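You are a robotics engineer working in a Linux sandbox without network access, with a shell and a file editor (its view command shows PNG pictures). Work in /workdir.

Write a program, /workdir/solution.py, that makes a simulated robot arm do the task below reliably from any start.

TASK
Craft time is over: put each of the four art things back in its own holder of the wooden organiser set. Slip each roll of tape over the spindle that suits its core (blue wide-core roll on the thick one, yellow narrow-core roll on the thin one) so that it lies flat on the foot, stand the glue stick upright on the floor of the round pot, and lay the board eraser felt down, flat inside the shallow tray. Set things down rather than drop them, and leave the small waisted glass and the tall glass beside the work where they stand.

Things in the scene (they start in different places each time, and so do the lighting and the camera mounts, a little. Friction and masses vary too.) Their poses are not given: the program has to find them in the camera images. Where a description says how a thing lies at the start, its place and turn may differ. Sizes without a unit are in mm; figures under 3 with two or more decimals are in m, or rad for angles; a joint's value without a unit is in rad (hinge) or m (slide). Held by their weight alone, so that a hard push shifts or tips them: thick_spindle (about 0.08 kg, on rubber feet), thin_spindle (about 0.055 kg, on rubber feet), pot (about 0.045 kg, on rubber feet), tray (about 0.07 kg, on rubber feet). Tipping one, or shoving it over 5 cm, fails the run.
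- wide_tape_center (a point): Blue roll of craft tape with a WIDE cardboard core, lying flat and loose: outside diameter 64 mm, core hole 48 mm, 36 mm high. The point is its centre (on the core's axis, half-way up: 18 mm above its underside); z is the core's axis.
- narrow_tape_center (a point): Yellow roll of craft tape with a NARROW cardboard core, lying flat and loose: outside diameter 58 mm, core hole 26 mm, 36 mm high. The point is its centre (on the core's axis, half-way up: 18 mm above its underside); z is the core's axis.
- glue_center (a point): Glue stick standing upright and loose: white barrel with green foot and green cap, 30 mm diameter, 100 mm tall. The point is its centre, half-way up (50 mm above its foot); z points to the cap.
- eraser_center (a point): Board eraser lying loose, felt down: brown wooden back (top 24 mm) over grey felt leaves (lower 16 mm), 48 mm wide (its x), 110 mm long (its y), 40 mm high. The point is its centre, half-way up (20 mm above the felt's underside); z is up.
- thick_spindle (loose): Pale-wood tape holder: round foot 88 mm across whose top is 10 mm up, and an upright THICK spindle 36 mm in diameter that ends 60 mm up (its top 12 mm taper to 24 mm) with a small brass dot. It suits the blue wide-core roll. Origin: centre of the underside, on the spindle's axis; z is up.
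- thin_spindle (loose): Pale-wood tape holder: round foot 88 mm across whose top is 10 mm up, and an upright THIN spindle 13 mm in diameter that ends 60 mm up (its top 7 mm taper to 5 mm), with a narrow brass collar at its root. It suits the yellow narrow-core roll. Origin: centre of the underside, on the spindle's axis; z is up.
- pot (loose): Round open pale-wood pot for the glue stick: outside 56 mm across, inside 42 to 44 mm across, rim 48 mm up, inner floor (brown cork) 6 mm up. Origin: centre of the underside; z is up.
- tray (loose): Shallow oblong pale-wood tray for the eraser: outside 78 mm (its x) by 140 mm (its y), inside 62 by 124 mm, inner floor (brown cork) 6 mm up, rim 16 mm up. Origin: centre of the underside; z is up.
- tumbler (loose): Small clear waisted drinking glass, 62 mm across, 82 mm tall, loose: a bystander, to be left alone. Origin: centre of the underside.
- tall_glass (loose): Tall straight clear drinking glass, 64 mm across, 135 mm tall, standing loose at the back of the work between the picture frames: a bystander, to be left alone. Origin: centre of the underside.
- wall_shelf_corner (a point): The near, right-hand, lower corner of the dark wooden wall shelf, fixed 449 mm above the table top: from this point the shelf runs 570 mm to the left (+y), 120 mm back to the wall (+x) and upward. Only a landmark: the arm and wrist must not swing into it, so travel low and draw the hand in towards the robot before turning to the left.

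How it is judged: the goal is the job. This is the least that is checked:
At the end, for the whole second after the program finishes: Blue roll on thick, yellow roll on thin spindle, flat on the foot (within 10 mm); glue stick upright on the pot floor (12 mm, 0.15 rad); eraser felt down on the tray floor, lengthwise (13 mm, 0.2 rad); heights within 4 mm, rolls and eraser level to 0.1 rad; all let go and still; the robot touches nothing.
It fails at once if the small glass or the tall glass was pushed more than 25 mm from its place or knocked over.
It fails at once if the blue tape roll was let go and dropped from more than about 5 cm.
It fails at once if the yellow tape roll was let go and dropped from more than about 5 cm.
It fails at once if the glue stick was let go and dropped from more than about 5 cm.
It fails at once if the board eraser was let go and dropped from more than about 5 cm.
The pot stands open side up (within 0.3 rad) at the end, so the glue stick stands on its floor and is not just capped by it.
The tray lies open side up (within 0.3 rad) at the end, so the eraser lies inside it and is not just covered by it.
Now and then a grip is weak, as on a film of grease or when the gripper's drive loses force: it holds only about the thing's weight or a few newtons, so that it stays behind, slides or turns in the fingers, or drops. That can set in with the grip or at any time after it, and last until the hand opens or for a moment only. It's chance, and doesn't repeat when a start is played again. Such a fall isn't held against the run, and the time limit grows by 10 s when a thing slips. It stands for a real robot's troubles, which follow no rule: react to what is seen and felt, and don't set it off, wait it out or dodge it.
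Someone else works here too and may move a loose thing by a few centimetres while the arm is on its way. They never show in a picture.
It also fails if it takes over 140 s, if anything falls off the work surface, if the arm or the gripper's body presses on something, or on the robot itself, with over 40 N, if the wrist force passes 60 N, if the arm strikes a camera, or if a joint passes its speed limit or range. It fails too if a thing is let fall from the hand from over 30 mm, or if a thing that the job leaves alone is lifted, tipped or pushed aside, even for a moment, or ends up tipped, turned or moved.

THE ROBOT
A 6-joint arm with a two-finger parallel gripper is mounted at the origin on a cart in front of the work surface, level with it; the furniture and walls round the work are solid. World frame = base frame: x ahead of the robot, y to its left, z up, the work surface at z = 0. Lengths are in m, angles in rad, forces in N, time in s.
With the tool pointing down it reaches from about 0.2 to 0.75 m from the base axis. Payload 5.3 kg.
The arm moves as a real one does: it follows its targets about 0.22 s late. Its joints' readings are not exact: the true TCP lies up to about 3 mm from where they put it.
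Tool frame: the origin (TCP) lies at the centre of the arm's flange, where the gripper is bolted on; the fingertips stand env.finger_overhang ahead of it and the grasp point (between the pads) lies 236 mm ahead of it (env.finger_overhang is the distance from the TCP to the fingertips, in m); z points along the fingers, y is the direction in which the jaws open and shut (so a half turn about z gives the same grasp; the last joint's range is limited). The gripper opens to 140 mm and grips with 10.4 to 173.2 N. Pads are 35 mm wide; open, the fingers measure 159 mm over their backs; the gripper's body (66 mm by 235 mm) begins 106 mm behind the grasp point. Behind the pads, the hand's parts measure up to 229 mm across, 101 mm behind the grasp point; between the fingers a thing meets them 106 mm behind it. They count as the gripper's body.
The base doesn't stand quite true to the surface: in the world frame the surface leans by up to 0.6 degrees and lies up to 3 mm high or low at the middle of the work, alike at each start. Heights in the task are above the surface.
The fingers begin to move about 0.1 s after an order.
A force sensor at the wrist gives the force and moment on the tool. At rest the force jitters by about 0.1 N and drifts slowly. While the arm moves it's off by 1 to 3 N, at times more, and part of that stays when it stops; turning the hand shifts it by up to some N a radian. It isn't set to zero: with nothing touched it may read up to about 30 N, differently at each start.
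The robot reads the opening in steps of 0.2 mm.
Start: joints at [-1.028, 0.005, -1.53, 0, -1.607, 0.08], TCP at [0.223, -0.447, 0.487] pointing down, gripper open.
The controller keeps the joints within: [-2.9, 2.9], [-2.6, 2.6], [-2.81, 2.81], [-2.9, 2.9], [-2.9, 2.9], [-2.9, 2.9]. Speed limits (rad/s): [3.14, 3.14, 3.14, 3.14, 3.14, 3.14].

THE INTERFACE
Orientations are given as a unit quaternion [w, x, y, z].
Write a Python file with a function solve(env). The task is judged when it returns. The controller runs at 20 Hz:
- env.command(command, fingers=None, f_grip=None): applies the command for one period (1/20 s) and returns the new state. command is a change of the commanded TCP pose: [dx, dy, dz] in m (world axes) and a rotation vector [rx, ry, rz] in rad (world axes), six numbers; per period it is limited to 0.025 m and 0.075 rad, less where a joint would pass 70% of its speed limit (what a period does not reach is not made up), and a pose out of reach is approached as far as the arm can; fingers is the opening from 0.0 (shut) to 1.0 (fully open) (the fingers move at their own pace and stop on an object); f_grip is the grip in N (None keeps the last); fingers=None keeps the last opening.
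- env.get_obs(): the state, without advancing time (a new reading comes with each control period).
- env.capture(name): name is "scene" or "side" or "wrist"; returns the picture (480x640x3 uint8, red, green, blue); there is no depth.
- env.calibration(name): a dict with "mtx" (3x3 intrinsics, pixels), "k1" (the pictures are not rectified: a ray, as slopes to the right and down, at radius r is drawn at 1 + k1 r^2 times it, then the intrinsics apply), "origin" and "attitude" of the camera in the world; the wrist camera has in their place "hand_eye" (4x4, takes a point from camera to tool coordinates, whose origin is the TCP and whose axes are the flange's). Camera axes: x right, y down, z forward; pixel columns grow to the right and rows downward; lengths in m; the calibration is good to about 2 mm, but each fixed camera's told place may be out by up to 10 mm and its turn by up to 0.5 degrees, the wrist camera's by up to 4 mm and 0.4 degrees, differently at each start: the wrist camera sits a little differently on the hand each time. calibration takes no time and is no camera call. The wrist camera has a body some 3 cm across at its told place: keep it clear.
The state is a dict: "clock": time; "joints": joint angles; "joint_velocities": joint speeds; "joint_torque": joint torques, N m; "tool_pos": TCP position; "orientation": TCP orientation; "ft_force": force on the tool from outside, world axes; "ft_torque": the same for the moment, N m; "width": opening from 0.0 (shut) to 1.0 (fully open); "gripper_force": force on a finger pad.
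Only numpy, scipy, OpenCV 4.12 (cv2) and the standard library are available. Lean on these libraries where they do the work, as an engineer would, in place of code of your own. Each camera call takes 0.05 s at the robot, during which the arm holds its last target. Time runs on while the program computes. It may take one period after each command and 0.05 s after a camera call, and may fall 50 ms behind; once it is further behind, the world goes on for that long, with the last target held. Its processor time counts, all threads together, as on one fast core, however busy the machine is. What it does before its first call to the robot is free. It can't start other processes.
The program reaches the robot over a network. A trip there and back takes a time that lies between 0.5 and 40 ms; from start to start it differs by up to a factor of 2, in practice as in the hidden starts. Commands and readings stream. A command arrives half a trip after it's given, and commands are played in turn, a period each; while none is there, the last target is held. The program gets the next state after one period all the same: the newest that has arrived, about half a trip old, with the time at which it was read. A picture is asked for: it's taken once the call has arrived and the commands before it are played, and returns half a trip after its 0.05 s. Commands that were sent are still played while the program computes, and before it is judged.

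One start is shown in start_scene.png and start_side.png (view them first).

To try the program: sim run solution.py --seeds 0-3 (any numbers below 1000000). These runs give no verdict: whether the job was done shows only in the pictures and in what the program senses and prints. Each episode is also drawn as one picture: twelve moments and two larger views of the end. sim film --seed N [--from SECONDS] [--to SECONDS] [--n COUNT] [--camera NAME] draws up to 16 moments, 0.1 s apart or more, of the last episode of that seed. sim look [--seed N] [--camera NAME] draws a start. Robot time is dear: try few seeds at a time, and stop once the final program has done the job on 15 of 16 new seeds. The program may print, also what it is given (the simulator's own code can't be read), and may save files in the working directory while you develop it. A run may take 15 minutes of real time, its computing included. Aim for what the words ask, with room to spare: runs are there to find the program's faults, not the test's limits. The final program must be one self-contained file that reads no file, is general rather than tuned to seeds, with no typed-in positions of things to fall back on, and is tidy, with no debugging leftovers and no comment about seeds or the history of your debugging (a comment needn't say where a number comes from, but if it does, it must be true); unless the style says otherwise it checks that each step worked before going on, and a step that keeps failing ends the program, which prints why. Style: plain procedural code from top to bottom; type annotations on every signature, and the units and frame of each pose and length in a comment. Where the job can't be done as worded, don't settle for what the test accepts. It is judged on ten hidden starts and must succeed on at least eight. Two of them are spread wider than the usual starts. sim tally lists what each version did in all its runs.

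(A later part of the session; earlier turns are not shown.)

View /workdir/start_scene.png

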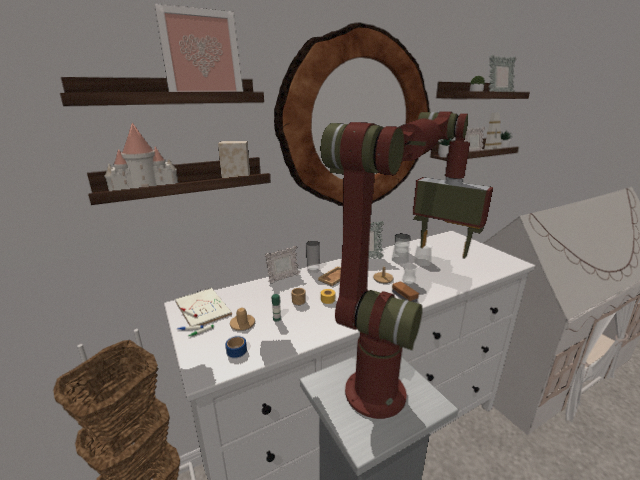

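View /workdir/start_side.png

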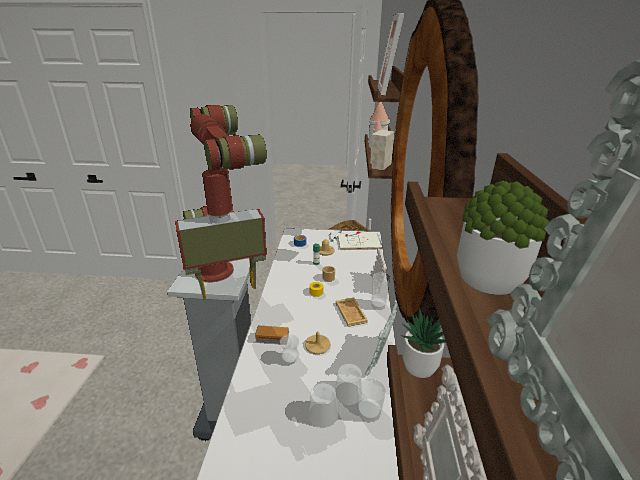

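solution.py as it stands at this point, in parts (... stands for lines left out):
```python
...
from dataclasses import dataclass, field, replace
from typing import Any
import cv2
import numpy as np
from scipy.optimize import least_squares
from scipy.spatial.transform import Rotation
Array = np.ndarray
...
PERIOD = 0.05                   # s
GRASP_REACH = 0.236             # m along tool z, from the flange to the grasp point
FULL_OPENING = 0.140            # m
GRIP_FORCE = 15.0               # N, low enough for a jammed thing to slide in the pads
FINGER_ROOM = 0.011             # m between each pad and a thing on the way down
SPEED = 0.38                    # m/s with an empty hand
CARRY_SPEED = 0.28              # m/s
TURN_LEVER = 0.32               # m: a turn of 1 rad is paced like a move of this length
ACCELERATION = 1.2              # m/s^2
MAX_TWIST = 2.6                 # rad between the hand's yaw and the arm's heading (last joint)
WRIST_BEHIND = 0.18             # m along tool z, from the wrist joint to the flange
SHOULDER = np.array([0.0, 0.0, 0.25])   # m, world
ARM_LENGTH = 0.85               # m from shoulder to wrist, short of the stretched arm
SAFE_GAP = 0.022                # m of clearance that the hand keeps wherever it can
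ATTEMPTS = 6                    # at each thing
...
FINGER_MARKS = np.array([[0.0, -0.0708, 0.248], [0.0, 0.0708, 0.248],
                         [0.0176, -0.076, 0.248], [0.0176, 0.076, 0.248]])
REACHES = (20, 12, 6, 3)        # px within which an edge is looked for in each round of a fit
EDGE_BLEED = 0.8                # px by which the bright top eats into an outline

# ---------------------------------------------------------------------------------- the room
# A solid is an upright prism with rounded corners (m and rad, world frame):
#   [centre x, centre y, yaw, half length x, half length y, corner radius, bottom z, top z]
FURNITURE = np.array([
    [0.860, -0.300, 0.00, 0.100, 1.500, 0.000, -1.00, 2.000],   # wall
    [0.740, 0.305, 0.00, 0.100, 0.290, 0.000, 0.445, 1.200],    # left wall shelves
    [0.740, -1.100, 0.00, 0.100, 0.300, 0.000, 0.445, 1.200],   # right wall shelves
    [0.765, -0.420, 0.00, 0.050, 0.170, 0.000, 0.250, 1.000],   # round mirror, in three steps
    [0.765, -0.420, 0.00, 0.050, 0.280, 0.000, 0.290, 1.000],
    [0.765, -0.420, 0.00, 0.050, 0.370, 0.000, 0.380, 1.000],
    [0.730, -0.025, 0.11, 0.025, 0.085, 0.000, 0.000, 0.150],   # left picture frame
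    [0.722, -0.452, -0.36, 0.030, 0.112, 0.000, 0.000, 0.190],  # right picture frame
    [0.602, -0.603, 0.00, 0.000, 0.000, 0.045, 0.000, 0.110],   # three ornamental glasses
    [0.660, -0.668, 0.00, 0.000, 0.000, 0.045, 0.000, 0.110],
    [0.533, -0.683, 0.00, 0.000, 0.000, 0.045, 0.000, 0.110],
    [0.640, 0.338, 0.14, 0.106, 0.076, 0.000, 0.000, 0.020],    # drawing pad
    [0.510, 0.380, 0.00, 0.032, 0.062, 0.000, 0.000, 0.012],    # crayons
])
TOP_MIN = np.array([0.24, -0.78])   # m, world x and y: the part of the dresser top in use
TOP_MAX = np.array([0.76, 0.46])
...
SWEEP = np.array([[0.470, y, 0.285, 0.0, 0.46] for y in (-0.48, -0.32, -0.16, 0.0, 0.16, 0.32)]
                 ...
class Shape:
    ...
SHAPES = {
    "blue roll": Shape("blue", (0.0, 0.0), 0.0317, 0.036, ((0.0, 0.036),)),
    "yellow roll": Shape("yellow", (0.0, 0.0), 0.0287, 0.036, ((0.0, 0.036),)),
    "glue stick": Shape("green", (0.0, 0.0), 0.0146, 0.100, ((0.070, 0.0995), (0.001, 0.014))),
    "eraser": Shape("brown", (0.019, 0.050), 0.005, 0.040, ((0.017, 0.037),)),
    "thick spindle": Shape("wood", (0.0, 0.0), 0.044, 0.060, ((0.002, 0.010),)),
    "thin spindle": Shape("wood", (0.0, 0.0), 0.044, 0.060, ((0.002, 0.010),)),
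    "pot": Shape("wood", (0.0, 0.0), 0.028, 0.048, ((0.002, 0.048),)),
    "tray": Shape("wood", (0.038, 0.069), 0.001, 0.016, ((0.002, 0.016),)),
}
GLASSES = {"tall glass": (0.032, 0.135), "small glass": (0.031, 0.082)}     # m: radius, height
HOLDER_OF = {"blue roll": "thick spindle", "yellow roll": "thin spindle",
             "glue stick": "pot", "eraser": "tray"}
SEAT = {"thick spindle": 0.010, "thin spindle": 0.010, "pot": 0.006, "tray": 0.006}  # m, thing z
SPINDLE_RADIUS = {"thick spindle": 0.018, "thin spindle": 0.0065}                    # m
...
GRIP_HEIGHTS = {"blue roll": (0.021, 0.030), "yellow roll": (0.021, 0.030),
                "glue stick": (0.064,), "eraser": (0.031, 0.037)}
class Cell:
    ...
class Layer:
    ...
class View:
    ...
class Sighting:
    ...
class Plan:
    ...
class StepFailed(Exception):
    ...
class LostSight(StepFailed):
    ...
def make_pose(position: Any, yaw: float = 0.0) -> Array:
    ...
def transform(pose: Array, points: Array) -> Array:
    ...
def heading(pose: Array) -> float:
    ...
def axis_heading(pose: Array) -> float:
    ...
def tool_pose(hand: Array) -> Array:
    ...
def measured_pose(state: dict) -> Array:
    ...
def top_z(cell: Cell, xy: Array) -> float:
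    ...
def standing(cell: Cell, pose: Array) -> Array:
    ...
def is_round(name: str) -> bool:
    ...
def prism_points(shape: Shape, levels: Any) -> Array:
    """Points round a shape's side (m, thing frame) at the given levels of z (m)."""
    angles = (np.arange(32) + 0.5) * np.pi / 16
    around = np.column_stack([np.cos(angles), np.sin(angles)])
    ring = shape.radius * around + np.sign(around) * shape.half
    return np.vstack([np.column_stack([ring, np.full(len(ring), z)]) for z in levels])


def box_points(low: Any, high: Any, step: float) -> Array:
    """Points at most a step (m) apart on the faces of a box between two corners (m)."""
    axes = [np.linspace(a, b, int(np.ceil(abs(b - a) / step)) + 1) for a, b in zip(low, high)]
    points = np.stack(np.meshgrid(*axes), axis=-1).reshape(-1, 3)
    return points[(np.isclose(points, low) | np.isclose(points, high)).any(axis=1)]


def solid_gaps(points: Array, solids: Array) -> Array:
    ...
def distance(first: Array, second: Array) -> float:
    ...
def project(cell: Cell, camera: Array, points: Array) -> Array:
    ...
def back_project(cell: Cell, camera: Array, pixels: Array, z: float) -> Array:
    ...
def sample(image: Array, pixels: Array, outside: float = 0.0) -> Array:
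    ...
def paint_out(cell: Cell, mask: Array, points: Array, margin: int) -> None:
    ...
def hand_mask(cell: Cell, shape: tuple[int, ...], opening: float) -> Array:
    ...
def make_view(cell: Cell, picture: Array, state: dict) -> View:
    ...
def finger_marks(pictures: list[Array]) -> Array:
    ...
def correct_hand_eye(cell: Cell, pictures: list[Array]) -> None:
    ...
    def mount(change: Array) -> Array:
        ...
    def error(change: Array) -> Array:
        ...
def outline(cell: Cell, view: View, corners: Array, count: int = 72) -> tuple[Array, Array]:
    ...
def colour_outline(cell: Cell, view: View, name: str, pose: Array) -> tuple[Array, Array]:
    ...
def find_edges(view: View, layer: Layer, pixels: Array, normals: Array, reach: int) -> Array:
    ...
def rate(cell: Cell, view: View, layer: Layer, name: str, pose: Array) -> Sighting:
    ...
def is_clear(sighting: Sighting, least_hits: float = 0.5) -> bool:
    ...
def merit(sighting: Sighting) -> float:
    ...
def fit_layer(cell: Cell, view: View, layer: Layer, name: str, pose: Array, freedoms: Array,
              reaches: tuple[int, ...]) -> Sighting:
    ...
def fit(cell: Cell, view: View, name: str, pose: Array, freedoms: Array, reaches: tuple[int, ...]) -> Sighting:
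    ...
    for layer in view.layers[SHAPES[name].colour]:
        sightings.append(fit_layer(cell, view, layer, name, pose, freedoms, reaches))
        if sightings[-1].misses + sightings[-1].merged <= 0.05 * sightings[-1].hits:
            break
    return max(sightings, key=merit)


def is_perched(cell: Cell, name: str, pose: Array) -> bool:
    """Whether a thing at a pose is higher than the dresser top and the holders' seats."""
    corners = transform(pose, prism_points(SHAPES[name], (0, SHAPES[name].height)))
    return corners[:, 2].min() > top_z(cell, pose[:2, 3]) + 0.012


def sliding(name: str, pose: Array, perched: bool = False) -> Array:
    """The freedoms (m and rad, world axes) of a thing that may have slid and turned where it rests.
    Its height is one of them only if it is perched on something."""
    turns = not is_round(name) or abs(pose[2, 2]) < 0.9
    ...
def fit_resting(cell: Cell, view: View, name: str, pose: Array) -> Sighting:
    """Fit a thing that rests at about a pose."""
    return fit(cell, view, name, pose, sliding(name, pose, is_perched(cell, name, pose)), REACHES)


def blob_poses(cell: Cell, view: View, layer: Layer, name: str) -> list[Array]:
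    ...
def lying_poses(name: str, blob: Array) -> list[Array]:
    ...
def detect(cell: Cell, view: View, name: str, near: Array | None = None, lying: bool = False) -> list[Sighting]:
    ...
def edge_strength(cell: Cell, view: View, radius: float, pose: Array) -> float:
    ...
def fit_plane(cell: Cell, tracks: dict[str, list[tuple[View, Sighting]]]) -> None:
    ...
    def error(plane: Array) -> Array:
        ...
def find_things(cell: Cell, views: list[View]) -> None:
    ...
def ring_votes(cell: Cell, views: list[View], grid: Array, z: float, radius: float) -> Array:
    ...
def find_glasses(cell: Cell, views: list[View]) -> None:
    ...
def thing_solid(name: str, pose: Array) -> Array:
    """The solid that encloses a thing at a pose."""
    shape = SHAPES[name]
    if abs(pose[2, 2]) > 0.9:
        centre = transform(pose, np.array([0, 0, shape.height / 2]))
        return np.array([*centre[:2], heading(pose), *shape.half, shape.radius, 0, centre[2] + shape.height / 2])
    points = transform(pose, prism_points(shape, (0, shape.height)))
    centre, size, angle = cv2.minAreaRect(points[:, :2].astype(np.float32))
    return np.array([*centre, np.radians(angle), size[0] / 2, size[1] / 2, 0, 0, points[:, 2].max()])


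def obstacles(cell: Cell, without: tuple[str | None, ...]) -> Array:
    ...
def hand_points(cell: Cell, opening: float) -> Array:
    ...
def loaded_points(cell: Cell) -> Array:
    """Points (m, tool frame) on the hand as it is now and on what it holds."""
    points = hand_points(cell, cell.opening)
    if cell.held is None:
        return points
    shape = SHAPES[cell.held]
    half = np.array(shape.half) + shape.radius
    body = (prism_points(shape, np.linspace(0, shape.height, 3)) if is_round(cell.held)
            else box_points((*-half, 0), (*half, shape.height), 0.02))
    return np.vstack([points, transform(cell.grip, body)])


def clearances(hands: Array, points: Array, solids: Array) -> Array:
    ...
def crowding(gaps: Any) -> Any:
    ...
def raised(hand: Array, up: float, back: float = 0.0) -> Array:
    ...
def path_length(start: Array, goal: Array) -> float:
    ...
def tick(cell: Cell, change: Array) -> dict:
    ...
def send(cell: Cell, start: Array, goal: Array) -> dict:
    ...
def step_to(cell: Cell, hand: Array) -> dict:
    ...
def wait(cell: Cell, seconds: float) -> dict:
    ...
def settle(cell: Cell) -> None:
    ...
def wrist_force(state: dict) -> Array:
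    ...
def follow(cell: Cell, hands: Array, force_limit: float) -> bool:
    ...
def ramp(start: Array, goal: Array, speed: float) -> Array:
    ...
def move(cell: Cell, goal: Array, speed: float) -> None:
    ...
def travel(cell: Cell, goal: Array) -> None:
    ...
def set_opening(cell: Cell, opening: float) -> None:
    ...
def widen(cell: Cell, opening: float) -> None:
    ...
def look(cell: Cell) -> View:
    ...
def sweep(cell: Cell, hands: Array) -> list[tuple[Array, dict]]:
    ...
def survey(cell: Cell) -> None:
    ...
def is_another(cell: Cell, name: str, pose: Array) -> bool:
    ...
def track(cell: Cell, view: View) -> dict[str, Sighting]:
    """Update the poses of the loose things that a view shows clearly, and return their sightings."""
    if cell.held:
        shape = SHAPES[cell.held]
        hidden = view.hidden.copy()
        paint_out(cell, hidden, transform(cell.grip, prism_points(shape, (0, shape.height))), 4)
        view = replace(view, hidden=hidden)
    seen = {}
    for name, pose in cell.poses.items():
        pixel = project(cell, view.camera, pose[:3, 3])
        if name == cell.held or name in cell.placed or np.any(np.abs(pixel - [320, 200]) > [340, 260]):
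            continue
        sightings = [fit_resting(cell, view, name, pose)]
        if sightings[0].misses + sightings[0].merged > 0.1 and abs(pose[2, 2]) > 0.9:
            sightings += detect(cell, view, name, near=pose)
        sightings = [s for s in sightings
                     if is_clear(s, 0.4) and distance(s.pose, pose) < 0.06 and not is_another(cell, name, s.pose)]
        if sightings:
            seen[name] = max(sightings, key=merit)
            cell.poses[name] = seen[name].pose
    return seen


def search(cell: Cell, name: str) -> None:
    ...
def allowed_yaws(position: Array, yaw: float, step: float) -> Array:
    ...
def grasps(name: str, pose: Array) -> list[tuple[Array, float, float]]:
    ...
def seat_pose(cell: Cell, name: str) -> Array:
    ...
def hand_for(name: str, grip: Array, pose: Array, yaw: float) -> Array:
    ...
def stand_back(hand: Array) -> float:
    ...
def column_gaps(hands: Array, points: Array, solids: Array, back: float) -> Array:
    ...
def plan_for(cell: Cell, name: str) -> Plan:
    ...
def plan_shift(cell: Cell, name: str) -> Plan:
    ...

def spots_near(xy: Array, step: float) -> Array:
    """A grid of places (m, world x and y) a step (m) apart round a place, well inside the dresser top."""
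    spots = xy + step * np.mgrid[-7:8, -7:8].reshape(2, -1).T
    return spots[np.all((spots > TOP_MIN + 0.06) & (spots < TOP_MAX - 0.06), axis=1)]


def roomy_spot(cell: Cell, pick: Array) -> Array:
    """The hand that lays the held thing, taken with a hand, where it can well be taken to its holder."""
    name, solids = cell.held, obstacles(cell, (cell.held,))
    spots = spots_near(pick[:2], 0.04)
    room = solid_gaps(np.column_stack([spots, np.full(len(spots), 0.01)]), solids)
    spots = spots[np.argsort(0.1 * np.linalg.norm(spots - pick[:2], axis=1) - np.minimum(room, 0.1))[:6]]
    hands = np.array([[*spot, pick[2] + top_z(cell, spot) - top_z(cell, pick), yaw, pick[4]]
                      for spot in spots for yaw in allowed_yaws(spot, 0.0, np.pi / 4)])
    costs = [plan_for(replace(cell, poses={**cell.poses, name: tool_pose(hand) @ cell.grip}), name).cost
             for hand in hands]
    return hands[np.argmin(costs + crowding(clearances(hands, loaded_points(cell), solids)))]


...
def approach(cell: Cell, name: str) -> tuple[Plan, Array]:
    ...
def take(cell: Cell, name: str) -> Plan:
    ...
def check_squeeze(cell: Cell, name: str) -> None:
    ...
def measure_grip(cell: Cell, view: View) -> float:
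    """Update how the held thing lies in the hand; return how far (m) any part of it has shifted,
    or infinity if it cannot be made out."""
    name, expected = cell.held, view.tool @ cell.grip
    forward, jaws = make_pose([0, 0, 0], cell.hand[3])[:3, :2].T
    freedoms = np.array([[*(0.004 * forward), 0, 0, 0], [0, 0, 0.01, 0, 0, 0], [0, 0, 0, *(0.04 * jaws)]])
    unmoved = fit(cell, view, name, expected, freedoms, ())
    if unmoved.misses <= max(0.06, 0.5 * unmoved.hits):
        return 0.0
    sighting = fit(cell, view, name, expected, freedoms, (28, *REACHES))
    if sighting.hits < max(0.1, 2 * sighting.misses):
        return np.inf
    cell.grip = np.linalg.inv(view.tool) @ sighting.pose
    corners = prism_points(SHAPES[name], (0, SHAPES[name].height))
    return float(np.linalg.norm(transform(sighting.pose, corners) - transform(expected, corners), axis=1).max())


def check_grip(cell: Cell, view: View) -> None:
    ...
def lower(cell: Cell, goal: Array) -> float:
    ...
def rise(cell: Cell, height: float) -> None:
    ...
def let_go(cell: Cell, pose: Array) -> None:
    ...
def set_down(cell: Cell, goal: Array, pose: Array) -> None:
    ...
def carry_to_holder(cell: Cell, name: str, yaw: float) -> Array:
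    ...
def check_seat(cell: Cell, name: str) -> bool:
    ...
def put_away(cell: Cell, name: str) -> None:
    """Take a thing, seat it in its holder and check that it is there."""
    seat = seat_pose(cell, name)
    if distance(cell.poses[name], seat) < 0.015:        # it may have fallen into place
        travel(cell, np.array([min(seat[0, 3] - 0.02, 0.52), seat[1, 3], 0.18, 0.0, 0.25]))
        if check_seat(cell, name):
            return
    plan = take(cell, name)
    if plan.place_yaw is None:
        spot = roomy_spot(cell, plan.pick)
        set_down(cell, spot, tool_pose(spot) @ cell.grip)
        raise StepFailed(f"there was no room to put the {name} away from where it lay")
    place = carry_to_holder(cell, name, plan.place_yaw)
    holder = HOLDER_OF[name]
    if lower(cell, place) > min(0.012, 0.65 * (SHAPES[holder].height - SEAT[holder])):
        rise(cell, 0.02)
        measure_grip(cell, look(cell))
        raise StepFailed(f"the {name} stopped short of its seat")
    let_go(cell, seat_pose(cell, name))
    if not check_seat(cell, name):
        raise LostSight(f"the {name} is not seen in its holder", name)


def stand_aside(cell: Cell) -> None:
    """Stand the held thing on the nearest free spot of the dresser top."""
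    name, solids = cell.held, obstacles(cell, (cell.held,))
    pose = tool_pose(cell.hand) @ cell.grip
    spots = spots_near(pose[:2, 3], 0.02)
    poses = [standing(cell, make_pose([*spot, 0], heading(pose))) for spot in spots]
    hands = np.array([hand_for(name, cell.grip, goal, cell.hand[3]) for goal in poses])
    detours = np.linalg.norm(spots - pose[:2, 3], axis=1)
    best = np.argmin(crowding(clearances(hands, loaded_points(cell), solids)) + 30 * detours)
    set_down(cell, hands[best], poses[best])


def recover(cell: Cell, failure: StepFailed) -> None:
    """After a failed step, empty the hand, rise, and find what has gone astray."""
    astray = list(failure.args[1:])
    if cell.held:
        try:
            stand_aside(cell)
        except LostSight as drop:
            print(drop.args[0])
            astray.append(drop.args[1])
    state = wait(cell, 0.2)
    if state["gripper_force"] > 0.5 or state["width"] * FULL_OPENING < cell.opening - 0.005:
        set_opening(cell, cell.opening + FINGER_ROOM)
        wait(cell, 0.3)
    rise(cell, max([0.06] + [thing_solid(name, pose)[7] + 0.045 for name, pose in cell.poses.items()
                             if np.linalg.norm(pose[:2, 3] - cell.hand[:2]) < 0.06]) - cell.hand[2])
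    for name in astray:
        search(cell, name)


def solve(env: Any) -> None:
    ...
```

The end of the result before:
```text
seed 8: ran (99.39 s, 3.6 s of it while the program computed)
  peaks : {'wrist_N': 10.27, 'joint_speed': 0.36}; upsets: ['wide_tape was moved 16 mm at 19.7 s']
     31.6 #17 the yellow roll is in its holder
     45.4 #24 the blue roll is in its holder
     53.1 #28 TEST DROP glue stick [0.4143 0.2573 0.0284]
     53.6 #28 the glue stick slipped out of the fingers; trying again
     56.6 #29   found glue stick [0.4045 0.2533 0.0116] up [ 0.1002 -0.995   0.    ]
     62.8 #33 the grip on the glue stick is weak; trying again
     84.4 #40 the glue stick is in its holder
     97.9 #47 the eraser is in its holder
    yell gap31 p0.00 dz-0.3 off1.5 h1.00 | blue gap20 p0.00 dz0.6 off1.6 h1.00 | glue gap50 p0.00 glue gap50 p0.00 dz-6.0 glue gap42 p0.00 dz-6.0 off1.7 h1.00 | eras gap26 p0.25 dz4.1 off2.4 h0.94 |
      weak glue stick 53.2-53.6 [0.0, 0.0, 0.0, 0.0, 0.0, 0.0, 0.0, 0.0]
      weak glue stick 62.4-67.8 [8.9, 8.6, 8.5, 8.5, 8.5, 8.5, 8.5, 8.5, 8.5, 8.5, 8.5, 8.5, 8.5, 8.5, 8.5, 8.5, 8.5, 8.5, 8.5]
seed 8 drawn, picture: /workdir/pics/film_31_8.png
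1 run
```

```bash
cd /workdir; python3 - <<'E'
exec(open('dev/ed.py').read())
fn('stand_aside','''
def set_aside(cell: Cell) -> None:
    """Put the held thing on the nearest free spot of the dresser top: upright if it nearly is, or
    else as it lies."""
    name, solids = cell.held, obstacles(cell, (cell.held,))
    pose = tool_pose(cell.hand) @ cell.grip
    if pose[2, 2] > 0.7:
        below = hand_for(name, cell.grip, standing(cell, pose), cell.hand[3])
    else:
        below = raised(cell.hand, -height_over_top(cell, name, pose))
    spots = spots_near(below[:2], 0.02)
    hands = np.array([shifted(cell, below, spot, below[3]) for spot in spots])
    detours = np.linalg.norm(spots - below[:2], axis=1)
    set_down(cell, hands[np.argmin(crowding(clearances(hands, loaded_points(cell), solids)) + 30 * detours)])
''')
rep("def stand_aside" if False else "            stand_aside(cell)\n","            set_aside(cell)\n")
fn('set_down','''
def set_down(cell: Cell, goal: Array) -> None:
    """Carry the held thing to a hand at which it rests on the dresser top, and let go."""
    travel(cell, raised(goal, 0.02))
    settle(cell)
    lower(cell, goal)
    let_go(cell, tool_pose(goal) @ cell.grip)
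''')
rep('''        spot = roomy_spot(cell, plan.pick)
        set_down(cell, spot, tool_pose(spot) @ cell.grip)
''','''        set_down(cell, roomy_spot(cell, plan.pick))
''')
fn('is_perched','''
def is_perched(cell: Cell, name: str, pose: Array) -> bool:
    """Whether a thing at a pose is higher than the dresser top and the holders' seats."""
    return height_over_top(cell, name, pose) > 0.012
''')
rep('''def box_points(''','''def corners_of(name: str, pose: Array) -> Array:
    """Points (m, in the pose's parent frame) round the two ends of a thing at a pose."""
    return transform(pose, prism_points(SHAPES[name], (0, SHAPES[name].height)))


def height_over_top(cell: Cell, name: str, pose: Array) -> float:
    """How high (m) the lowest point of a thing at a pose is above the dresser top."""
    return float(corners_of(name, pose)[:, 2].min() - top_z(cell, pose[:2, 3]))


def box_points(''')
rep("    points = transform(pose, prism_points(shape, (0, shape.height)))\n","    points = corners_of(name, pose)\n")
rep('''        shape = SHAPES[cell.held]
        hidden = view.hidden.copy()
        paint_out(cell, hidden, transform(cell.grip, prism_points(shape, (0, shape.height))), 4)''','''        hidden = view.hidden.copy()
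        paint_out(cell, hidden, corners_of(cell.held, cell.grip), 4)''')
rep('''    corners = prism_points(SHAPES[name], (0, SHAPES[name].height))
    return float(np.linalg.norm(transform(sighting.pose, corners) - transform(expected, corners), axis=1).max())''','''    return float(np.linalg.norm(corners_of(name, sighting.pose) - corners_of(name, expected), axis=1).max())''')
rep('''def roomy_spot(''','''def shifted(cell: Cell, hand: Array, spot: Array, yaw: float) -> Array:
    """A hand moved to a spot (m, world x and y) and a yaw (rad), as high over the top as before."""
    return np.array([*spot, hand[2] + top_z(cell, spot) - top_z(cell, hand), yaw, hand[4]])


def roomy_spot(''')
rep('''    hands = np.array([[*spot, pick[2] + top_z(cell, spot) - top_z(cell, pick), yaw, pick[4]]
                      for spot in spots for yaw in allowed_yaws(spot, 0.0, np.pi / 4)])''','''    hands = np.array([shifted(cell, pick, spot, yaw) for spot in spots for yaw in allowed_yaws(spot, 0.0, np.pi / 4)])''')
rep("np.full(len(spots), 0.01)]), solids)","np.full(len(spots), 0.01)]), solids[solids[:, 7] > 0])")
rep("FURNITURE = np.array([\n","FURNITURE = np.array([\n    [0.500, -0.330, 0.00, 0.260, 0.790, 0.000, -1.00, -0.018],  # dresser, sunk to let fingertips near\n")
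save()
E
sed -n '/^# -* motion/,$p' solution.py; awk 'length>120' solution.py | wc -l; wc -l solution.py
```

```text
# ---------------------------------------------------------------------------------- motion
def raised(hand: Array, up: float, back: float = 0.0) -> Array:
    """Hands moved up and back, against their heading (m)."""
    moved = hand.copy()
    moved[..., 0] -= back * np.cos(hand[..., 3])
    moved[..., 1] -= back * np.sin(hand[..., 3])
    moved[..., 2] += up
    return moved


def path_length(start: Array, goal: Array) -> float:
    """Length (m) of a straight move between two hands, turns included."""
    shift = np.linalg.norm(tool_pose(goal)[:3, 3] - tool_pose(start)[:3, 3])
    return float(np.hypot(shift, TURN_LEVER * np.linalg.norm(goal[3:] - start[3:])))


def tick(cell: Cell, change: Array) -> dict:
    """Command a change of the tool's pose (m and rad, world axes) for one period, and make sure
    that a held thing is still there."""
    state = cell.env.command(change)
    if cell.held and state["width"] * FULL_OPENING < cell.opening - 0.012:
        name, cell.held = cell.held, None
        cell.poses[name] = standing(cell, measured_pose(state) @ cell.grip)
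        raise LostSight(f"the {name} slipped out of the fingers", name)
    return state


def send(cell: Cell, start: Array, goal: Array) -> dict:
    """Command for one period the change between two poses of the tool."""
    turn = Rotation.from_matrix(goal[:3, :3] @ start[:3, :3].T).as_rotvec()
    return tick(cell, np.r_[goal[:3, 3] - start[:3, 3], turn])


def step_to(cell: Cell, hand: Array) -> dict:
    """Command a hand that is within one period's reach of the last."""
    last, cell.hand = cell.hand, hand
    return send(cell, tool_pose(last), tool_pose(hand))


def wait(cell: Cell, seconds: float) -> dict:
    """Hold the commanded pose for a time (s) and return the last state."""
    for _ in range(round(seconds / PERIOD)):
        state = tick(cell, np.zeros(6))
    return state


def settle(cell: Cell) -> None:
    """Wait until the arm is still, and make up any motion that the controller cut short."""
    for _ in range(4):
        state = wait(cell, 0.25)
        for _ in range(20):
            if np.abs(state["joint_velocities"]).max() < 0.02:
                break
            state = wait(cell, PERIOD)
        now, goal = measured_pose(state), tool_pose(cell.hand)
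        if np.abs(now - goal)[:3, 3].max() < 0.003 and np.abs(now - goal)[:3, :3].max() < 0.01:
            return
        send(cell, now, goal)
    raise StepFailed("the arm did not reach its pose")


def wrist_force(state: dict) -> Array:
    """The force on the tool (N, tool frame), where the sensor's offset stays put."""
    return measured_pose(state)[:3, :3].T @ state["ft_force"]


def follow(cell: Cell, hands: Array, force_limit: float) -> bool:
    """Command one hand per period. If the wrist force changes by more than a limit (N), go back to
    where that was felt and return True."""
    rest = wrist_force(cell.env.get_obs())
    sent = [cell.hand]
    for hand in hands:
        state = step_to(cell, hand)
        sent.append(hand)
        if np.linalg.norm(wrist_force(state) - rest) > force_limit:
            felt_at = min(sent[-12:], key=lambda past: np.linalg.norm(tool_pose(past)[:3, 3] - state["tool_pos"]))
            for back in np.linspace(hand, felt_at, 2 + int(path_length(hand, felt_at) / 0.02))[1:]:
                step_to(cell, back)
            return True
    return False


def ramp(start: Array, goal: Array, speed: float) -> Array:
    """One hand per period along a straight move that starts and ends gently; speed in m/s."""
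    length = path_length(start, goal)
    cruise = max(1, int(np.ceil(length / speed / PERIOD)), int(np.ceil(np.sqrt(length / ACCELERATION) / PERIOD)))
    blend = max(1, int(np.ceil(length / (cruise * PERIOD) / ACCELERATION / PERIOD)))
    shares = np.cumsum(np.convolve(np.ones(cruise), np.ones(blend))) / (cruise * blend)
    return start + shares[:, None] * (goal - start)


def move(cell: Cell, goal: Array, speed: float) -> None:
    """Move straight to a hand at a speed (m/s), where nothing should be in the way."""
    wrists = [transform(tool_pose(hand), np.array([0, 0, -WRIST_BEHIND])) for hand in np.linspace(cell.hand, goal, 7)]
    speed = min(speed, 1.2 * np.linalg.norm(np.array(wrists)[:, :2], axis=1).min())     # spares the base joint
    if follow(cell, ramp(cell.hand, goal, speed), 15.0):
        raise StepFailed("the hand ran into something")


def travel(cell: Cell, goal: Array) -> None:
    """Go to a hand, or to the lowest free one above it, by a low and quick route that is clear."""
    points, solids = loaded_points(cell), obstacles(cell, (cell.held,))
    speed = CARRY_SPEED if cell.held else SPEED
    lifts = np.arange(0, 0.2, 0.02)             # m
    above = np.array([raised(goal, lift) for lift in lifts])
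    goal = above[np.argmin(crowding(clearances(above, points, solids) + 0.01) + 10 * lifts)]

    routes = [[goal]]
    for lift in lifts:
        level = max(cell.hand[2], goal[2]) + lift
        first, last = raised(cell.hand, level - cell.hand[2]), raised(goal, level - goal[2])
        drawn_in = [np.r_[min(hand[0], 0.5), hand[1:]] for hand in (first, last)]
        routes += [[first, last, goal], [first, *drawn_in, last, goal]]
    best_cost, best_route = np.inf, routes[0]
    for route in routes:
        legs = list(zip([cell.hand, *route], route))
        cost = sum(path_length(*leg) / speed + 0.3 for leg in legs if path_length(*leg) > 1e-4)
        if cost >= best_cost:
            continue
        level_legs = legs[1:-1] or legs
        hands = np.vstack([np.linspace(*leg, 2 + int(path_length(*leg) / 0.025)) for leg in level_legs])
        cost += crowding(clearances(hands, points, solids).min())
        if cost < best_cost:
            best_cost, best_route = cost, route
    if best_cost > 30:
        raise StepFailed("there is no clear way for the hand")
    for corner in best_route:
        if path_length(cell.hand, corner) > 1e-4:
            move(cell, corner, speed)


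def set_opening(cell: Cell, opening: float) -> None:
    """Order the fingers to an opening (m)."""
    cell.opening = min(opening, FULL_OPENING)
    cell.env.command(np.zeros(6), fingers=cell.opening / FULL_OPENING, f_grip=GRIP_FORCE)


def widen(cell: Cell, opening: float) -> None:
    """Open the fingers towards an opening (m), as far as there is room beside them."""
    if opening <= cell.opening:
        return
    settle(cell)
    solids = obstacles(cell, ())
    openings = np.linspace(cell.opening, opening, 8)
    gaps = np.array([clearances(cell.hand[None], hand_points(cell, wide), solids)[0] for wide in openings])
    clear = np.minimum.accumulate(gaps) >= min(gaps[0], 0.015) - 1e-4
    set_opening(cell, openings[clear][-1])
    wait(cell, PERIOD + (cell.opening - openings[0]) / 0.28)


# ---------------------------------------------------------------------------------- looking
def look(cell: Cell) -> View:
    """Let the arm settle and take a wrist picture."""
    settle(cell)
    picture = cell.env.capture("wrist")
    return make_view(cell, picture, cell.env.get_obs())


def sweep(cell: Cell, hands: Array) -> list[tuple[Array, dict]]:
    """A wrist picture and the robot's state at each of some hands, high above everything."""
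    shots = []
    for hand in hands:
        move(cell, hand, SPEED)
        settle(cell)
        shots.append((cell.env.capture("wrist"), cell.env.get_obs()))
    return shots


def survey(cell: Cell) -> None:
    """Sweep the wrist camera over the dresser and find everything on it, adding the views from in
    between if the first ones are not enough."""
    set_opening(cell, FULL_OPENING)
    shots = sweep(cell, SWEEP)
    correct_hand_eye(cell, [picture for picture, _ in shots])
    views = [make_view(cell, *shot) for shot in shots]
    try:
        find_things(cell, views)
        find_glasses(cell, views)
    except StepFailed as failure:
        print(f"{failure}; looking again")
        between = raised((SWEEP[1:] + SWEEP[:-1])[::-1] / 2, -0.03, 0.02)
        views += [make_view(cell, *shot) for shot in sweep(cell, between)]
        find_things(cell, views)
        find_glasses(cell, views)


def is_another(cell: Cell, name: str, pose: Array) -> bool:
    """Whether what was taken for a thing at a pose is really another one of about its size."""
    return any(other != name and is_round(other) == is_round(name) and distance(known, pose) < 0.02
               and abs(SHAPES[other].radius - SHAPES[name].radius) < 0.003 for other, known in cell.poses.items())


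def track(cell: Cell, view: View) -> dict[str, Sighting]:
    """Update the poses of the loose things that a view shows clearly, and return their sightings."""
    if cell.held:
        hidden = view.hidden.copy()
        paint_out(cell, hidden, corners_of(cell.held, cell.grip), 4)
        view = replace(view, hidden=hidden)
    seen = {}
    for name, pose in cell.poses.items():
        pixel = project(cell, view.camera, pose[:3, 3])
        if name == cell.held or name in cell.placed or np.any(np.abs(pixel - [320, 200]) > [340, 260]):
            continue
        sightings = [fit_resting(cell, view, name, pose)]
        if sightings[0].misses + sightings[0].merged > 0.1 and abs(pose[2, 2]) > 0.9:
            sightings += detect(cell, view, name, near=pose)
        sightings = [s for s in sightings
                     if is_clear(s, 0.4) and distance(s.pose, pose) < 0.06 and not is_another(cell, name, s.pose)]
        if sightings:
            seen[name] = max(sightings, key=merit)
            cell.poses[name] = seen[name].pose
    return seen


def search(cell: Cell, name: str) -> None:
    """Find a thing again, standing or on its side, starting where it was last known."""
    last = cell.poses[name]
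    near = np.array([np.clip(last[0, 3] - 0.02, 0.36, 0.5), last[1, 3], 0.22, 0.0, 0.2])
    for hand in [near, raised(near, 0.02, 0.08), *sorted(SWEEP, key=lambda other: abs(other[1] - near[1]))]:
        travel(cell, hand)
        widen(cell, FULL_OPENING)
        view = look(cell)
        track(cell, view)
        sightings = detect(cell, view, name, lying=True) if name in HOLDER_OF else detect(cell, view, name, near=last)
        best = max(sightings, key=merit, default=None)
        if best is not None and best.misses > 0.1:
            higher = fit(cell, view, name, best.pose, sliding(name, best.pose, perched=True), REACHES)
            if is_perched(cell, name, higher.pose) and higher.misses < 0.5 * best.misses:
                sightings.append(higher)
        sightings = [s for s in sightings if is_clear(s, 0.65) and not is_another(cell, name, s.pose)]
        if sightings:
            cell.poses[name] = max(sightings, key=merit).pose
            return
    raise StepFailed(f"the {name} could not be found again")


# ---------------------------------------------------------------------------------- planning
def allowed_yaws(position: Array, yaw: float, step: float) -> Array:
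    """Those of yaw plus whole steps (rad) that the last joint allows at a position (m, world)."""
    yaws = yaw + step * np.arange(-round(3 * np.pi / step), round(3 * np.pi / step) + 1)
    arm_heading = np.arctan2(position[1], position[0]) + 0.08
    return yaws[np.abs(yaws - arm_heading) < MAX_TWIST]


def grasps(name: str, pose: Array) -> list[tuple[Array, float, float]]:
    """Ways to take a thing at a pose: hands that all hold it alike, the span (m) between the pads,
    and a penalty (s) for being awkward."""
    shape = SHAPES[name]
    width, length = 2 * (np.array(shape.half) + shape.radius)
    ways = []
    if abs(pose[2, 2]) < 0.9:       # on its side: a quarter turn about the jaw axis stands it up
        point = transform(pose, np.array([0, 0, GRIP_HEIGHTS[name][-1] + 0.006]))
        point[2] += 0.009
        for turn, pitch in ((0.0, -0.7), (np.pi, 0.85)):
            yaws = allowed_yaws(point, axis_heading(pose) + turn, 2 * np.pi)
            ways.append((np.array([[*point, yaw, pitch] for yaw in yaws]), length, 0.0))
        return [way for way in ways if len(way[0])]
    step = np.pi / 12 if is_round(name) else np.pi
    for rank, height in enumerate(GRIP_HEIGHTS[name]):
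        for pitch in (0.0, 0.25, 0.5):
            point = pose[:3, 3] + [0, 0, height + 0.008 * np.sin(pitch)]
            turns = [(0.0, length)] if is_round(name) else [(0.0, length), (np.pi / 2, width)]
            for turn, span in turns:
                yaws = allowed_yaws(point, heading(pose) + turn, step)
                ways.append((np.array([[*point, yaw, pitch] for yaw in yaws]), span,
                             1.0 * rank + 3.0 * pitch + 1.5 * (span > 0.1)))
    return ways


def seat_pose(cell: Cell, name: str) -> Array:
    """Pose of a thing when it sits in its holder."""
    return cell.poses[HOLDER_OF[name]] @ make_pose([0, 0, SEAT[HOLDER_OF[name]]])


def hand_for(name: str, grip: Array, pose: Array, yaw: float) -> Array:
    """The hand, with a yaw (rad) as near as can be, that brings a thing held with a grip
    (4x4, thing frame to tool frame) to an upright pose."""
    hand = np.array([0, 0, 0, yaw, np.arctan2(grip[0, 2], -grip[2, 2])])
    if not is_round(name):
        hand[3] += (heading(pose) - heading(tool_pose(hand) @ grip) + np.pi / 2) % np.pi - np.pi / 2
    hand[:3] = pose[:3, 3] - (tool_pose(hand) @ grip)[:3, 3]
    return hand


def stand_back(hand: Array) -> float:
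    """How far back (m) a loaded hand has to stay for the camera to see past what it holds."""
    return 0.07 * (1 + hand[4])


def column_gaps(hands: Array, points: Array, solids: Array, back: float) -> Array:
    """For each hand, the least clearance (m) there, straight above, and above and back by a length (m)."""
    walls = solids[solids[:, 7] > 0.5]
    return np.min([clearances(hands, points, solids), clearances(raised(hands, 0.10), points, walls),
                   clearances(raised(hands, 0.10, back), points, walls)], axis=0)


def plan_for(cell: Cell, name: str) -> Plan:
    """The quickest way to take a thing and put it away that leaves the hand room at both ends."""
    pose, seat = cell.poses[name], seat_pose(cell, name)
    in_holder = distance(pose, seat) < 0.03
    at_pick = obstacles(cell, (name, HOLDER_OF[name]) if in_holder else (name,))
    at_place = obstacles(cell, (name, HOLDER_OF[name]))
    best = Plan(np.inf, 0.0, cell.hand, 0.0, 0.0)
    for picks, span, penalty in sorted(grasps(name, pose), key=lambda way: way[2]):
        if penalty >= best.cost:
            break
        grip = np.linalg.inv(tool_pose(picks[0])) @ pose
        yaws = allowed_yaws(seat[:3, 3], hand_for(name, grip, seat, 0.0)[3], np.pi / 12 if is_round(name) else np.pi)
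        places = np.array([hand_for(name, grip, seat, yaw) for yaw in yaws])
        pick_gaps = column_gaps(picks, hand_points(cell, span + 2 * FINGER_ROOM), at_pick, 0.0)
        place_gaps = column_gaps(places, hand_points(cell, span + FINGER_ROOM), at_place, stand_back(places[0]))
        turning = np.abs(picks[:, 3:4] - cell.hand[3]) + np.abs(picks[:, 3:4] - places[:, 3]) + 0.5 * np.abs(places[:, 3])
        costs = penalty + crowding(pick_gaps)[:, None] + crowding(place_gaps) + 0.5 * turning
        i, j = np.unravel_index(costs.argmin(), costs.shape)
        if costs[i, j] < best.cost:
            best = Plan(costs[i, j], min(pick_gaps[i], place_gaps[j]), picks[i], span, places[j, 3])
    return best


def plan_shift(cell: Cell, name: str) -> Plan:
    """The roomiest way to take a thing just as it lies, only to move it to a better place."""
    pose, shape = cell.poses[name], SHAPES[name]
    ways = grasps(name, pose)
    if abs(pose[2, 2]) < 0.9:
        point = transform(pose, np.array([0, 0, shape.height / 2])) + [0, 0, 0.005]
        ways = [(np.array([[*point, yaw, pitch] for yaw in allowed_yaws(point, axis_heading(pose) + turn, np.pi)]),
                 span, 3.0 * pitch + 30.0 * span) for pitch in (0.0, 0.25)
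                for turn, span in ((0.0, 2 * (shape.half[1] + shape.radius)), (np.pi / 2, shape.height))]
    plans, solids = [], obstacles(cell, (name,))
    for picks, span, penalty in ways:
        gaps = column_gaps(picks, hand_points(cell, span + 2 * FINGER_ROOM), solids, 0.0)
        plans += [Plan(penalty + crowding(gap) + 0.5 * abs(pick[3]), gap, pick, span, None)
                  for pick, gap in zip(picks, gaps)]
    return min(plans, key=lambda plan: plan.cost)


def spots_near(xy: Array, step: float) -> Array:
    """A grid of places (m, world x and y) a step (m) apart round a place, well inside the dresser top."""
    spots = xy + step * np.mgrid[-7:8, -7:8].reshape(2, -1).T
    return spots[np.all((spots > TOP_MIN + 0.06) & (spots < TOP_MAX - 0.06), axis=1)]


def shifted(cell: Cell, hand: Array, spot: Array, yaw: float) -> Array:
    """A hand moved to a spot (m, world x and y) and a yaw (rad), as high over the top as before."""
    return np.array([*spot, hand[2] + top_z(cell, spot) - top_z(cell, hand), yaw, hand[4]])


def roomy_spot(cell: Cell, pick: Array) -> Array:
    """The hand that lays the held thing, taken with a hand, where it can well be taken to its holder."""
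    name, solids = cell.held, obstacles(cell, (cell.held,))
    spots = spots_near(pick[:2], 0.04)
    room = solid_gaps(np.column_stack([spots, np.full(len(spots), 0.01)]), solids[solids[:, 7] > 0])
    spots = spots[np.argsort(0.1 * np.linalg.norm(spots - pick[:2], axis=1) - np.minimum(room, 0.1))[:6]]
    hands = np.array([shifted(cell, pick, spot, yaw) for spot in spots for yaw in allowed_yaws(spot, 0.0, np.pi / 4)])
    costs = [plan_for(replace(cell, poses={**cell.poses, name: tool_pose(hand) @ cell.grip}), name).cost
             for hand in hands]
    return hands[np.argmin(costs + crowding(clearances(hands, loaded_points(cell), solids)))]


# ---------------------------------------------------------------------------------- the job
def approach(cell: Cell, name: str) -> tuple[Plan, Array]:
    """Bring the open fingers to just above a thing, following it if it was moved; return the plan
    and the hand that takes it."""
    for _ in range(3):
        plan, planned = plan_for(cell, name), cell.poses[name]
        if plan.gap < 0.002:
            plan = plan_shift(cell, name)
        if plan.gap < 0.002:
            raise StepFailed(f"there is no room for the hand at the {name}")
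        pick, top = plan.pick, thing_solid(name, planned)[7]
        opening = max(plan.span + 2 * FINGER_ROOM, 0.075)       # m, wide enough to see between
        set_opening(cell, min(opening, cell.opening))
        for height in (0.07, 0.03):             # m, of the grasp point above the thing
            travel(cell, raised(pick, top + height - pick[2]))
            widen(cell, opening)
            if name not in track(cell, look(cell)):
                raise LostSight(f"the {name} is not where it was", name)
            pose = cell.poses[name]
            change = make_pose(pose[:3, 3]) @ make_pose(-planned[:3, 3])
            turn = 0.0
            if not is_round(name) or abs(pose[2, 2]) < 0.9:
                turn = (np.arctan2(*pose[1::-1, 1]) - np.arctan2(*planned[1::-1, 1]) + np.pi / 2) % np.pi - np.pi / 2
                change = make_pose(pose[:3, 3], turn) @ make_pose(-planned[:3, 3])
            pick = np.r_[transform(change, plan.pick[:3]), plan.pick[3] + turn, plan.pick[4]]
            if distance(pose, planned) > 0.008 or abs(turn) > 0.1:
                break
        else:
            return plan, pick
    raise StepFailed(f"the {name} keeps moving")


def take(cell: Cell, name: str) -> Plan:
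    """Grip a thing, measure how it lies in the hand and lift it; return the plan that was used."""
    plan, pick = approach(cell, name)
    set_opening(cell, plan.span + 2 * FINGER_ROOM)
    move(cell, raised(pick, cell.hand[2] - pick[2]), 0.1)
    if follow(cell, np.vstack([ramp(cell.hand, pick, 0.08), [pick] * 4]), 6.0):
        raise StepFailed(f"the fingers met something on the way down to the {name}")
    settle(cell)
    for opening in np.arange(cell.opening, plan.span - 0.004, -0.004):
        set_opening(cell, opening)
    set_opening(cell, 0.0)
    cell.opening = wait(cell, 0.35)["width"] * FULL_OPENING
    if abs(cell.opening - plan.span) > 0.006:
        raise LostSight(f"the fingers did not close on the {name}", name)

    view = look(cell)
    grip = np.linalg.inv(view.tool) @ cell.poses[name]
    grip[1, 3] = -grip[1, 2] * SHAPES[name].height / 2          # the pads have centred it
    forward, sideways = make_pose([0, 0, 0], pick[3])[:3, :2].T
    freedoms = np.array([[*(0.005 * forward), 0, 0, 0], [*(0.0005 * sideways), 0, 0, 0], [0, 0, 0, 0, 0, 0.01]])
    sighting = fit(cell, view, name, view.tool @ grip, freedoms, (8, 4, 3))
    if sighting.hits < max(0.1, sighting.misses):
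        raise LostSight(f"the {name} is not seen between the fingers", name)
    check_squeeze(cell, name)
    cell.held, cell.grip = name, np.linalg.inv(view.tool) @ sighting.pose
    move(cell, raised(pick, 0.02), 0.12)
    check_grip(cell, look(cell))
    check_squeeze(cell, name)
    return plan


def check_squeeze(cell: Cell, name: str) -> None:
    """Fail if the pads press too lightly on a thing to carry it off."""
    if cell.env.get_obs()["gripper_force"] < 0.75 * GRIP_FORCE:
        raise StepFailed(f"the grip on the {name} is weak")


def measure_grip(cell: Cell, view: View) -> float:
    """Update how the held thing lies in the hand; return how far (m) any part of it has shifted,
    or infinity if it cannot be made out."""
    name, expected = cell.held, view.tool @ cell.grip
    forward, jaws = make_pose([0, 0, 0], cell.hand[3])[:3, :2].T
    freedoms = np.array([[*(0.004 * forward), 0, 0, 0], [0, 0, 0.01, 0, 0, 0], [0, 0, 0, *(0.04 * jaws)]])
    unmoved = fit(cell, view, name, expected, freedoms, ())
    if unmoved.misses <= max(0.06, 0.5 * unmoved.hits):
        return 0.0
    sighting = fit(cell, view, name, expected, freedoms, (28, *REACHES))
    if sighting.hits < max(0.1, 2 * sighting.misses):
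        return np.inf
    cell.grip = np.linalg.inv(view.tool) @ sighting.pose
    return float(np.linalg.norm(corners_of(name, sighting.pose) - corners_of(name, expected), axis=1).max())


def check_grip(cell: Cell, view: View) -> None:
    """Allow for a small shift of the held thing in the fingers, and fail if it slid far."""
    if measure_grip(cell, view) > 0.006:
        raise StepFailed(f"the {cell.held} slid in the fingers")


def lower(cell: Cell, goal: Array) -> float:
    """Lower the held thing until it is felt to stand, creeping near the hand where that is expected;
    return how far above that hand (m) the descent ended."""
    near = raised(goal, 0.005)
    creep = np.linspace(near, raised(goal, -0.006), 26)
    if not follow(cell, ramp(cell.hand, near, 0.07), 5.0):
        follow(cell, np.vstack([creep, [creep[-1]] * 4]), 3.0)
    height = float(cell.hand[2] - goal[2])
    step_to(cell, raised(cell.hand, 0.0005))
    wait(cell, 0.2)
    return height


def rise(cell: Cell, height: float) -> None:
    """Back straight up by a height (m), out of whatever the hand was touching."""
    for hand in ramp(cell.hand, raised(cell.hand, max(height, 0.0)), 0.15):
        step_to(cell, hand)


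def let_go(cell: Cell, pose: Array) -> None:
    """Open the fingers a little and rise clear of the held thing, which now has this pose."""
    name, cell.held = cell.held, None
    cell.poses[name] = pose
    set_opening(cell, cell.opening + FINGER_ROOM)
    wait(cell, 0.3)
    rise(cell, thing_solid(name, pose)[7] + 0.045 - cell.hand[2])


def set_down(cell: Cell, goal: Array) -> None:
    """Carry the held thing to a hand at which it rests on the dresser top, and let go."""
    travel(cell, raised(goal, 0.02))
    settle(cell)
    lower(cell, goal)
    let_go(cell, tool_pose(goal) @ cell.grip)


def carry_to_holder(cell: Cell, name: str, yaw: float) -> Array:
    """Carry the held thing to just above its holder, with the hand at about a yaw (rad), following
    the holder if it was moved; return the hand that seats the thing."""
    holder = HOLDER_OF[name]
    above = SHAPES[holder].height - SEAT[holder] + 0.015        # m, from the seat to clear of the holder
    for _ in range(3):
        expected = cell.poses[holder]
        place = hand_for(name, cell.grip, seat_pose(cell, name), yaw)
        travel(cell, raised(place, above + 0.015, stand_back(place)))
        view = look(cell)
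        check_grip(cell, view)
        if holder not in track(cell, view):
            raise LostSight(f"the {holder} is not where it was", holder)
        if distance(cell.poses[holder], expected) > 0.008:
            continue
        expected = cell.poses[holder]
        place = hand_for(name, cell.grip, seat_pose(cell, name), yaw)
        travel(cell, raised(place, above + 0.01))
        view = look(cell)
        check_grip(cell, view)
        track(cell, view)
        if distance(cell.poses[holder], expected) < 0.004:
            cell.poses[holder] = expected
            return place
    raise StepFailed(f"the {holder} keeps moving")


def check_seat(cell: Cell, name: str) -> bool:
    """Look down at a thing's holder, and count the thing as placed if it is seen to sit there."""
    widen(cell, 0.11)
    view = look(cell)
    cell.placed.add(name)
    track(cell, view)
    seat = seat_pose(cell, name)
    sighting = fit_resting(cell, view, name, seat)
    aligned = is_round(name) or abs(heading(np.linalg.inv(seat) @ sighting.pose)) < 0.12
    if is_clear(sighting, 0.4) and distance(sighting.pose, seat) < 0.009 and aligned:
        return True
    cell.placed.remove(name)
    return False


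def put_away(cell: Cell, name: str) -> None:
    """Take a thing, seat it in its holder and check that it is there."""
    seat = seat_pose(cell, name)
    if distance(cell.poses[name], seat) < 0.015:        # it may have fallen into place
        travel(cell, np.array([min(seat[0, 3] - 0.02, 0.52), seat[1, 3], 0.18, 0.0, 0.25]))
        if check_seat(cell, name):
            return
    plan = take(cell, name)
    if plan.place_yaw is None:
        set_down(cell, roomy_spot(cell, plan.pick))
        raise StepFailed(f"there was no room to put the {name} away from where it lay")
    place = carry_to_holder(cell, name, plan.place_yaw)
    holder = HOLDER_OF[name]
    if lower(cell, place) > min(0.012, 0.65 * (SHAPES[holder].height - SEAT[holder])):
        rise(cell, 0.02)
        measure_grip(cell, look(cell))
        raise StepFailed(f"the {name} stopped short of its seat")
    let_go(cell, seat_pose(cell, name))
    if not check_seat(cell, name):
        raise LostSight(f"the {name} is not seen in its holder", name)


def set_aside(cell: Cell) -> None:
    """Put the held thing on the nearest free spot of the dresser top: upright if it nearly is, or
    else as it lies."""
    name, solids = cell.held, obstacles(cell, (cell.held,))
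    pose = tool_pose(cell.hand) @ cell.grip
    if pose[2, 2] > 0.7:
        below = hand_for(name, cell.grip, standing(cell, pose), cell.hand[3])
    else:
        below = raised(cell.hand, -height_over_top(cell, name, pose))
    spots = spots_near(below[:2], 0.02)
    hands = np.array([shifted(cell, below, spot, below[3]) for spot in spots])
    detours = np.linalg.norm(spots - below[:2], axis=1)
    set_down(cell, hands[np.argmin(crowding(clearances(hands, loaded_points(cell), solids)) + 30 * detours)])


def recover(cell: Cell, failure: StepFailed) -> None:
    """After a failed step, empty the hand, rise, and find what has gone astray."""
    astray = list(failure.args[1:])
    if cell.held:
        try:
            set_aside(cell)
        except LostSight as drop:
            print(drop.args[0])
            astray.append(drop.args[1])
    state = wait(cell, 0.2)
    if state["gripper_force"] > 0.5 or state["width"] * FULL_OPENING < cell.opening - 0.005:
        set_opening(cell, cell.opening + FINGER_ROOM)
        wait(cell, 0.3)
    rise(cell, max([0.06] + [thing_solid(name, pose)[7] + 0.045 for name, pose in cell.poses.items()
                             if np.linalg.norm(pose[:2, 3] - cell.hand[:2]) < 0.06]) - cell.hand[2])
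    for name in astray:
        search(cell, name)


def solve(env: Any) -> None:
    """Put the four art things in their holders, or print why that could not be done."""
    camera, tool = env.calibration("wrist"), measured_pose(env.get_obs())
    hand = np.array([*transform(tool, np.array([0, 0, GRASP_REACH])), heading(tool), 0.0])
    cell = Cell(env, np.array(camera["mtx"]), camera["k1"], np.array(camera["hand_eye"]), hand)
    attempts = dict.fromkeys(HOLDER_OF, 0)
    try:
        survey(cell)
        while left := [name for name in HOLDER_OF if name not in cell.placed]:
            name = min(left, key=lambda thing: plan_for(cell, thing).cost
                       + np.linalg.norm(cell.poses[thing][:2, 3] - cell.hand[:2]) / SPEED)
            try:
                put_away(cell, name)
                print(f"the {name} is in its holder")
            except StepFailed as failure:
                attempts[name] += 1
                if attempts[name] == ATTEMPTS:
                    raise
                print(f"{failure.args[0]}; trying again")
                recover(cell, failure)
    except StepFailed as failure:
        print(f"giving up: {failure.args[0]}")
1
1311 solution.py
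```

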